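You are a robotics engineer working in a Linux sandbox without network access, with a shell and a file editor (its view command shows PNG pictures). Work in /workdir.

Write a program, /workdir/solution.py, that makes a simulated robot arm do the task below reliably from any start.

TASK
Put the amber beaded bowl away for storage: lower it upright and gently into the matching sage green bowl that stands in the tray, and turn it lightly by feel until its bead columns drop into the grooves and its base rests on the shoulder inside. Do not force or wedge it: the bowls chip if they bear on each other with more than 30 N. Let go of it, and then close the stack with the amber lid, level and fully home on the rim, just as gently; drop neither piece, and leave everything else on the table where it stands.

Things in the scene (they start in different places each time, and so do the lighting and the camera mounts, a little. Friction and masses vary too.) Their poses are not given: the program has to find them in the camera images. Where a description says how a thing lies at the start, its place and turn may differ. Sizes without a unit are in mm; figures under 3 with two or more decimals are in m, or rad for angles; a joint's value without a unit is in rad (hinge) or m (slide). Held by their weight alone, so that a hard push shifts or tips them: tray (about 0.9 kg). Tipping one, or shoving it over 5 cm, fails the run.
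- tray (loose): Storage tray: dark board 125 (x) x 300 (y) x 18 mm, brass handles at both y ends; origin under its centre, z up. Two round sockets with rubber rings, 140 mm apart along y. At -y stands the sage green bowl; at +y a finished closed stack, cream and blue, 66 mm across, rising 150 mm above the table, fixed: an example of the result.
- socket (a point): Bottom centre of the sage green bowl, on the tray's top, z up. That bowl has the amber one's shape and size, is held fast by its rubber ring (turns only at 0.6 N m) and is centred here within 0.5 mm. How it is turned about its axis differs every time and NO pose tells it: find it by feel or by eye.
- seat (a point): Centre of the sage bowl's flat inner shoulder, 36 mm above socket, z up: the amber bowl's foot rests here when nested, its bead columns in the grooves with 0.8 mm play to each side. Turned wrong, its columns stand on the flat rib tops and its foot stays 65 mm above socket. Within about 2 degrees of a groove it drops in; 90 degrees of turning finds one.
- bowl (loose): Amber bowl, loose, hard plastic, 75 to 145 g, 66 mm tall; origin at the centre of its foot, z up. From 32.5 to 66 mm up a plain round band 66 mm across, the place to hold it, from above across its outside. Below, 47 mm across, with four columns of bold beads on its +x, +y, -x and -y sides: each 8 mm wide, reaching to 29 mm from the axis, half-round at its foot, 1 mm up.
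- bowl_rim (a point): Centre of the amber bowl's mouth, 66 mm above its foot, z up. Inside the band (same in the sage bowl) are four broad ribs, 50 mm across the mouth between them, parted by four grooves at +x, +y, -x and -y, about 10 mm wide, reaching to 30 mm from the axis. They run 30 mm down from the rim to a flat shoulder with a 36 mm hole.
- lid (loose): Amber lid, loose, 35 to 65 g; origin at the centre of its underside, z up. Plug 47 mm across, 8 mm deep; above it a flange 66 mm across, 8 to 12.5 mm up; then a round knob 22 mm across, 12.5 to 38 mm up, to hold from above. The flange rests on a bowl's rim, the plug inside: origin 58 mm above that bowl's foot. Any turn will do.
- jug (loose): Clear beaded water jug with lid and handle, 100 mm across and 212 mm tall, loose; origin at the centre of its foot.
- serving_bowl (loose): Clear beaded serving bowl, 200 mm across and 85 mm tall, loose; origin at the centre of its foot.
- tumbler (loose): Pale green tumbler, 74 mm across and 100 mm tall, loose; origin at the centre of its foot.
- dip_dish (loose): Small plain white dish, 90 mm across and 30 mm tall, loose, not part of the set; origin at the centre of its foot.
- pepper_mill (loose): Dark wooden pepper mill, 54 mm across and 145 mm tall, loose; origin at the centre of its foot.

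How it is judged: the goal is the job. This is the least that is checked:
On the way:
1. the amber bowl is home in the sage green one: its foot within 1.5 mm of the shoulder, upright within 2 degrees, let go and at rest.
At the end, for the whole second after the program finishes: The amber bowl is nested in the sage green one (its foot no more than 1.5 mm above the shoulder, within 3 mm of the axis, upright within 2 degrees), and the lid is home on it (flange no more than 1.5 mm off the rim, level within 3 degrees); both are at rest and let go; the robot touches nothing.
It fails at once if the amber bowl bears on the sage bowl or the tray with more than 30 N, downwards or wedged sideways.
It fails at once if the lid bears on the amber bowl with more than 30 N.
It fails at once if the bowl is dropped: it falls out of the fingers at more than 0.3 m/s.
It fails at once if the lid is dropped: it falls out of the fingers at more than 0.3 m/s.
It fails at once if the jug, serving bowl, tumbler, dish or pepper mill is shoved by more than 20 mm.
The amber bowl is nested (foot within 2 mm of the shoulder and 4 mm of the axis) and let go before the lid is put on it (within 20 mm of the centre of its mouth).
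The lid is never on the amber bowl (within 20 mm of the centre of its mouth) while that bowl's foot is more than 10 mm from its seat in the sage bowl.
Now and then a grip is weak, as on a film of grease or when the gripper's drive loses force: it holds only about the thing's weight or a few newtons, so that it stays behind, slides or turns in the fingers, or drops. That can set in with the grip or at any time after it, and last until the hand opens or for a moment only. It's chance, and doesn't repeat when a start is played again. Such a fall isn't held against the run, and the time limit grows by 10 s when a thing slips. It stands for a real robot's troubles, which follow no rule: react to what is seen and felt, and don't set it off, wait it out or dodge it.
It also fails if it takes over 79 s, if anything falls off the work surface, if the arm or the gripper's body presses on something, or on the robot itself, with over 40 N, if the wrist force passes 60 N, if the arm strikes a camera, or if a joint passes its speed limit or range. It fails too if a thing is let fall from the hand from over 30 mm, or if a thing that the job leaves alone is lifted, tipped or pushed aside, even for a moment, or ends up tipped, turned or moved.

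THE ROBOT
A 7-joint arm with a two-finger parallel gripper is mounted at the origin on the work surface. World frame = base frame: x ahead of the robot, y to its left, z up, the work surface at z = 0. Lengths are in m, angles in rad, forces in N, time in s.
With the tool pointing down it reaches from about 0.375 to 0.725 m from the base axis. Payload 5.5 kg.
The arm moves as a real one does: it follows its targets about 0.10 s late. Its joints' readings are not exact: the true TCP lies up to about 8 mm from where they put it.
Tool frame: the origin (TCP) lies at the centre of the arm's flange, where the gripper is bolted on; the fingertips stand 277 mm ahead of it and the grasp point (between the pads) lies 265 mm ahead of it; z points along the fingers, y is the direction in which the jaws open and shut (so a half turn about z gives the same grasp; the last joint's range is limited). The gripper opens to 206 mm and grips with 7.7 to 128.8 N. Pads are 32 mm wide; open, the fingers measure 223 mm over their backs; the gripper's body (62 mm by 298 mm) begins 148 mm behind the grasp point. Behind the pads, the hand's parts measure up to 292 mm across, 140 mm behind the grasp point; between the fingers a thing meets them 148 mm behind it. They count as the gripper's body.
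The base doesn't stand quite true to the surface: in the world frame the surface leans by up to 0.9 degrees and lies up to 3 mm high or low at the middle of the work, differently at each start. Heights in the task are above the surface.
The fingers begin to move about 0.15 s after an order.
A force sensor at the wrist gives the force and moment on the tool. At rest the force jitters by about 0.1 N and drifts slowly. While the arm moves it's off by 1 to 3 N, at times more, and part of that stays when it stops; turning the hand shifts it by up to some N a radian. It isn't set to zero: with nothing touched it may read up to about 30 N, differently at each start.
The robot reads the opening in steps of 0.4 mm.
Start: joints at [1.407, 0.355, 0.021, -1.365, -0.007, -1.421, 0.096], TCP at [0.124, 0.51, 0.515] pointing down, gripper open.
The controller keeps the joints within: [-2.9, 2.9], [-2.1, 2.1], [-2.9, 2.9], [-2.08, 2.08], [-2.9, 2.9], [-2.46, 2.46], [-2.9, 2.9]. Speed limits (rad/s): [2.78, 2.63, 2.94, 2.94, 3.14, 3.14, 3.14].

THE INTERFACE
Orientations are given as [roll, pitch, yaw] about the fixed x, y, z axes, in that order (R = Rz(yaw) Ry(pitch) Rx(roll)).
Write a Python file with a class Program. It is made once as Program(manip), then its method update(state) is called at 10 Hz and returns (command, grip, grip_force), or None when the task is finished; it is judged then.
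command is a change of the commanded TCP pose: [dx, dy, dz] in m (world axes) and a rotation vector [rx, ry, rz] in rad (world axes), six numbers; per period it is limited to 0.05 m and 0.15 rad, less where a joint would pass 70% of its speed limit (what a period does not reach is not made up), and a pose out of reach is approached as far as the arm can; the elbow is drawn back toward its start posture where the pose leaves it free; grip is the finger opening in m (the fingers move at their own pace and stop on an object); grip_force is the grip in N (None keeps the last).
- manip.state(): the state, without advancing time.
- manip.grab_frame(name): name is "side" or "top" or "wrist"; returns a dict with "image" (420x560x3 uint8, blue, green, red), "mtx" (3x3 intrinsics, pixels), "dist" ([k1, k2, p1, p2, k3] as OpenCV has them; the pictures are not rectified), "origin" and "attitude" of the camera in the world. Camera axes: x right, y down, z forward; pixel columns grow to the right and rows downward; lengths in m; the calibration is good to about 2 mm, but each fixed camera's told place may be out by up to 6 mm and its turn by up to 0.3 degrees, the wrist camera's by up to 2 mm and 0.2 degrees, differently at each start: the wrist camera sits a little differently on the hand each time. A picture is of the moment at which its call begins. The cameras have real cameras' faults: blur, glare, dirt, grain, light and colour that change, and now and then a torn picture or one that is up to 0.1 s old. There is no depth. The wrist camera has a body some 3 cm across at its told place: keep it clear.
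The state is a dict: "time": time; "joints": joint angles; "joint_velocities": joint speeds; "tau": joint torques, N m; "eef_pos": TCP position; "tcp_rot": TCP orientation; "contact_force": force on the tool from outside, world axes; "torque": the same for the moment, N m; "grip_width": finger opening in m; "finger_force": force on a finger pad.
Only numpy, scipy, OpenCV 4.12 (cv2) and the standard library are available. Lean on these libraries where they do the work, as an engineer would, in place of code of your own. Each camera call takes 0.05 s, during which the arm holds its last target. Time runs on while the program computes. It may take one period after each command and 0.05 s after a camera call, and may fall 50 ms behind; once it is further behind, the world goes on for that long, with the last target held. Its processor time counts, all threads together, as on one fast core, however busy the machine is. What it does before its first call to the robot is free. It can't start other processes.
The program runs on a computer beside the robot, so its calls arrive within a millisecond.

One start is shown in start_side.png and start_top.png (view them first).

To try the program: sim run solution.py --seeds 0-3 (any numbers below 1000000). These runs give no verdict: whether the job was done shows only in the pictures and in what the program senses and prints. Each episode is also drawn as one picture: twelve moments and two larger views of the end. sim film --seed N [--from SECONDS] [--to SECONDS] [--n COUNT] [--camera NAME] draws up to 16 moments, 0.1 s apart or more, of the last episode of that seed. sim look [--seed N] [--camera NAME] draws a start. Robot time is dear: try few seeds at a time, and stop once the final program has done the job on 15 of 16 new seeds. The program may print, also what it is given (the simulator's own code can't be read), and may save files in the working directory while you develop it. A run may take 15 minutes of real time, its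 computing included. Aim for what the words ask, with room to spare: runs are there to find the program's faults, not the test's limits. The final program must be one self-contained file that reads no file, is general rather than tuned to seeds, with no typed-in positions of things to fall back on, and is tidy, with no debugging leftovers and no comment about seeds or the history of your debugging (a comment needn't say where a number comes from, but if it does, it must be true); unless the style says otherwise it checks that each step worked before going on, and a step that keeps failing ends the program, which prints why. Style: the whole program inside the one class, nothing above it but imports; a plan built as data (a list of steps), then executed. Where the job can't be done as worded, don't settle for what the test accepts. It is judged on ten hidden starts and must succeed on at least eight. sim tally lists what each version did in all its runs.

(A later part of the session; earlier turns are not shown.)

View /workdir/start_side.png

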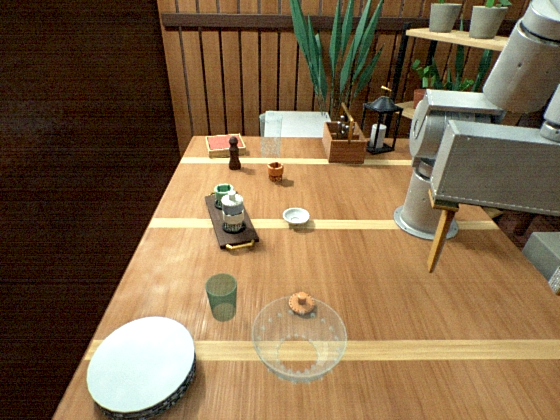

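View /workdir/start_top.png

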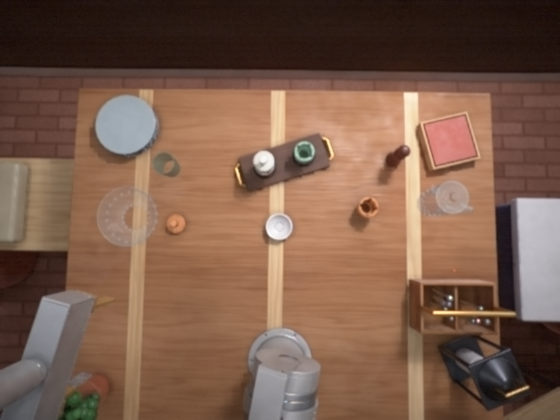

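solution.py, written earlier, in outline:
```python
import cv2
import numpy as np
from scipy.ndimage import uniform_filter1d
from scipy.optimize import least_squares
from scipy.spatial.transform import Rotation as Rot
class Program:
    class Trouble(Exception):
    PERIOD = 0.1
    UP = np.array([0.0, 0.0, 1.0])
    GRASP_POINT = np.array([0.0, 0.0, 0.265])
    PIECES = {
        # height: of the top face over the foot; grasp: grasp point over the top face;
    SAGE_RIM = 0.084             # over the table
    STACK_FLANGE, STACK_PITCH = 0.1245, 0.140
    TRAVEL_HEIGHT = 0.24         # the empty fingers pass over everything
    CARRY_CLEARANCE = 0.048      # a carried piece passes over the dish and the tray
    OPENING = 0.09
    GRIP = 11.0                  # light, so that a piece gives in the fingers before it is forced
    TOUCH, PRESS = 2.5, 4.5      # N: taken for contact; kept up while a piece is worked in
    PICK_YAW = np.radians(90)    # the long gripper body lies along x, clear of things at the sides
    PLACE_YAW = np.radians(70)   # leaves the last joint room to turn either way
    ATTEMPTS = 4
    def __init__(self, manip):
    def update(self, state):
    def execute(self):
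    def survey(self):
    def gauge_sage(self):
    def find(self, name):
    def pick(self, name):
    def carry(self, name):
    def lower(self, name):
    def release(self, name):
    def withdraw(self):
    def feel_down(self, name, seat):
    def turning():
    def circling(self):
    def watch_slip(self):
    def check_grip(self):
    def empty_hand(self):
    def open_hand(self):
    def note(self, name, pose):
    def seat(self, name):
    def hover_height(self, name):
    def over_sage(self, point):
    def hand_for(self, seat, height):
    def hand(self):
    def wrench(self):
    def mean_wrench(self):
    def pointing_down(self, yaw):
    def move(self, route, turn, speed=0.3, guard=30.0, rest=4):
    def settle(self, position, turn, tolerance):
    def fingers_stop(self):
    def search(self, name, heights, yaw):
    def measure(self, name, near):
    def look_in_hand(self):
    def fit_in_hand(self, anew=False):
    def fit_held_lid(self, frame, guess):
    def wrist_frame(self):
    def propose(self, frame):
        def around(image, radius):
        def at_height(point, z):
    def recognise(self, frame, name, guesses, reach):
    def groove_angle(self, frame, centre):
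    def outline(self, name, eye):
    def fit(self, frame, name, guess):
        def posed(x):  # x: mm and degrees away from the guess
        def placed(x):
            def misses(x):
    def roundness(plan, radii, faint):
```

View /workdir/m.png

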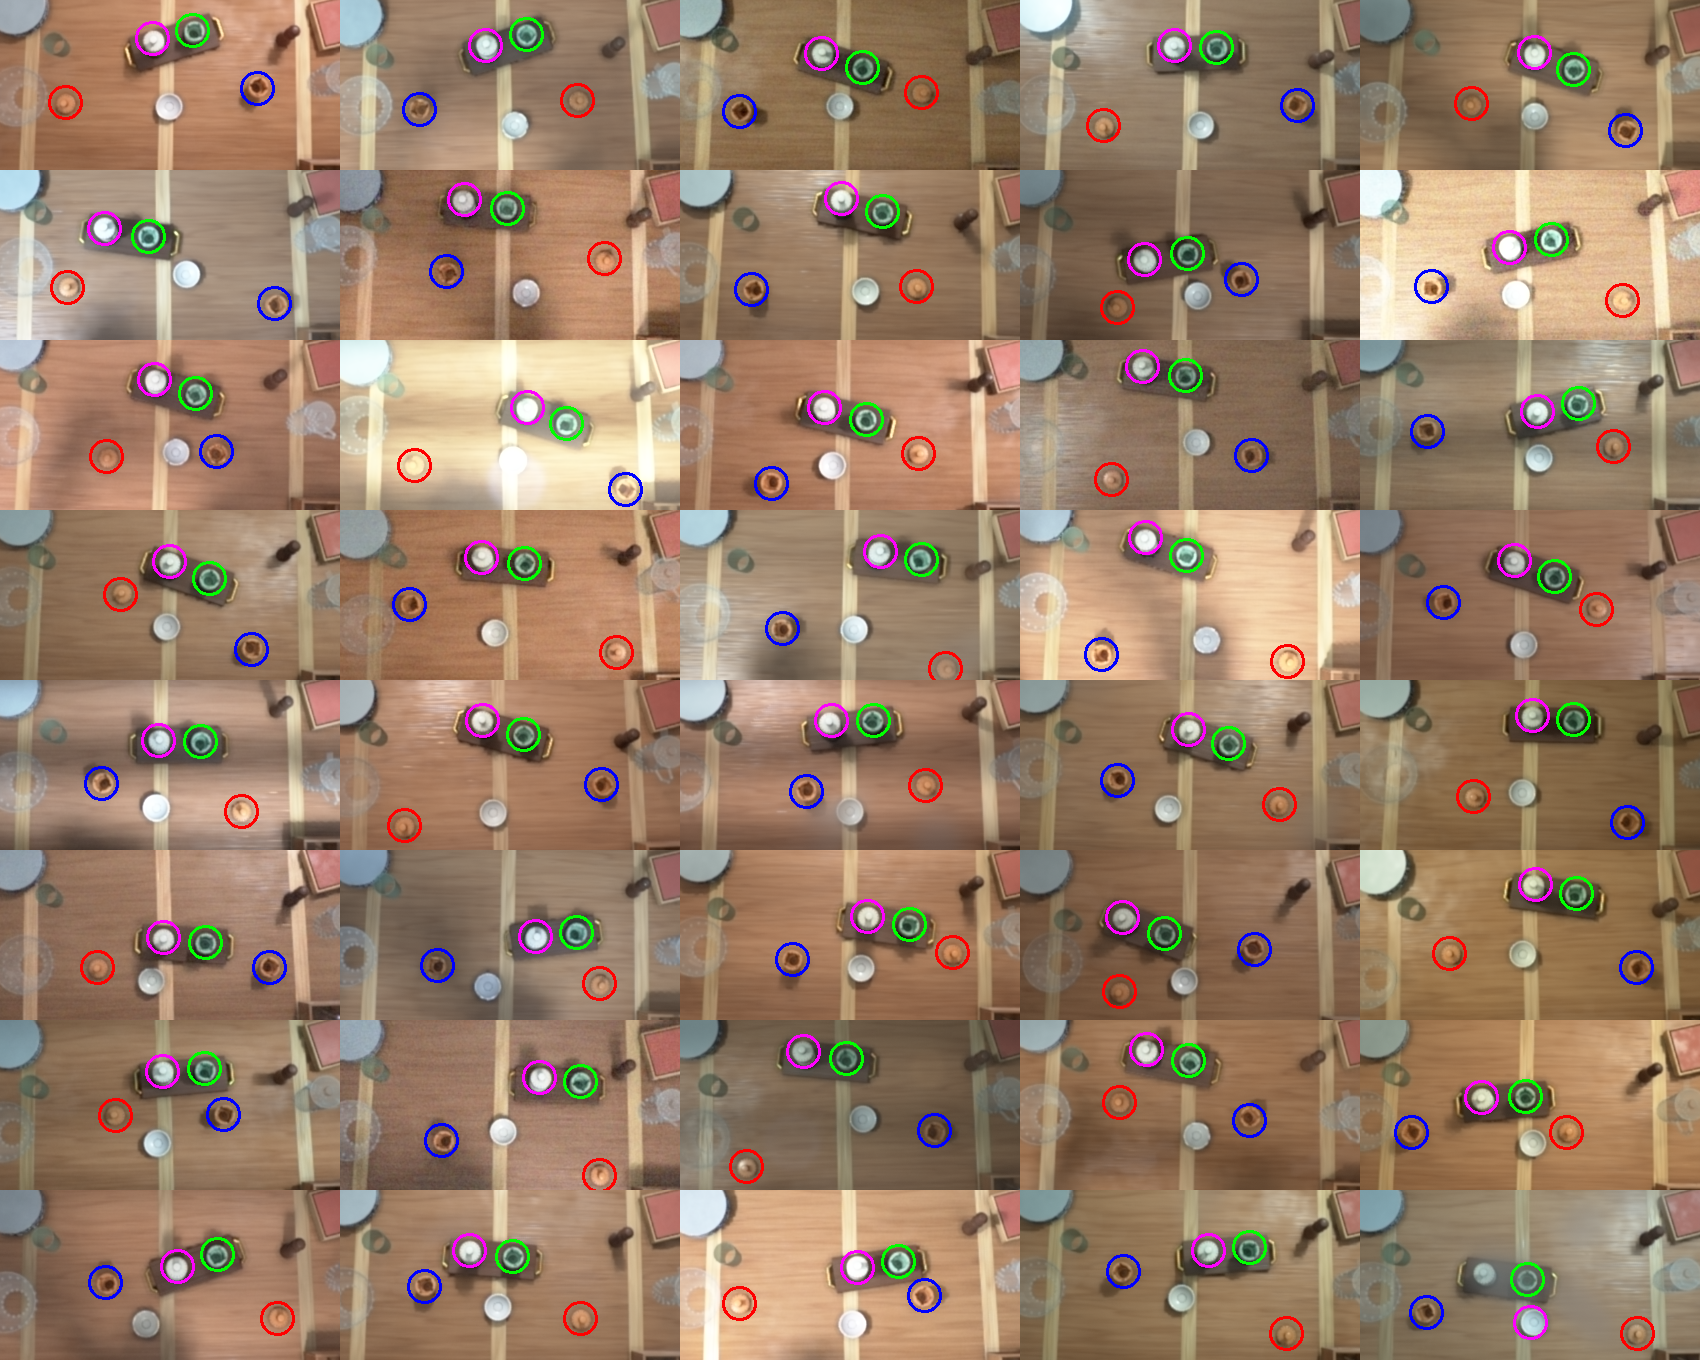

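```bash
cd /workdir; cat > v4.py <<'E'
import pickle,glob,cv2,numpy as np,sys
from solution import *
fr,log,fits=pickle.load(open(sorted(glob.glob('d/r_*.pk'))[int(sys.argv[1])],'rb'))
P=Program(None);I=[];t0,t1=float(sys.argv[2]),float(sys.argv[3])
for i,name,org,guess,r,q in fits:
    cur,n,f,st=fr[i]
    if not t0<=st['time']<=t1: continue
    f=dict(f,image=cv2.imdecode(f['image'],1),origin=org);p,R=r or guess
    m=P.project(f,p+R.apply(P.outline(name,R.inv().apply(org-p))[0]))
    o=np.maximum(P.project(f,p).astype(int)-65,0);im=cv2.resize(cv2.copyMakeBorder(f['image'],0,130,0,130,0)[o[1]:o[1]+130,o[0]:o[0]+130],None,fx=3,fy=3,interpolation=cv2.INTER_CUBIC)
    im=cv2.normalize(im,None,0,255,cv2.NORM_MINMAX)
    for a in m: cv2.circle(im,tuple(np.round((a-o+.5)*3-.5).astype(int)),1,(255,0,0) if r else (0,0,255),-1)
    cv2.putText(im,f"{st['time']:.1f} {name} {q:.2f}",(5,20),0,.6,(255,255,255),2);I.append(im)
I=I[:16];I+=[I[0]*0]*(-len(I)%4)
cv2.imwrite('m.png',np.vstack([np.hstack(I[i:i+4]) for i in range(0,len(I),4)]))
E
python3 v4.py -1 33.9 49
```

View /workdir/m.png

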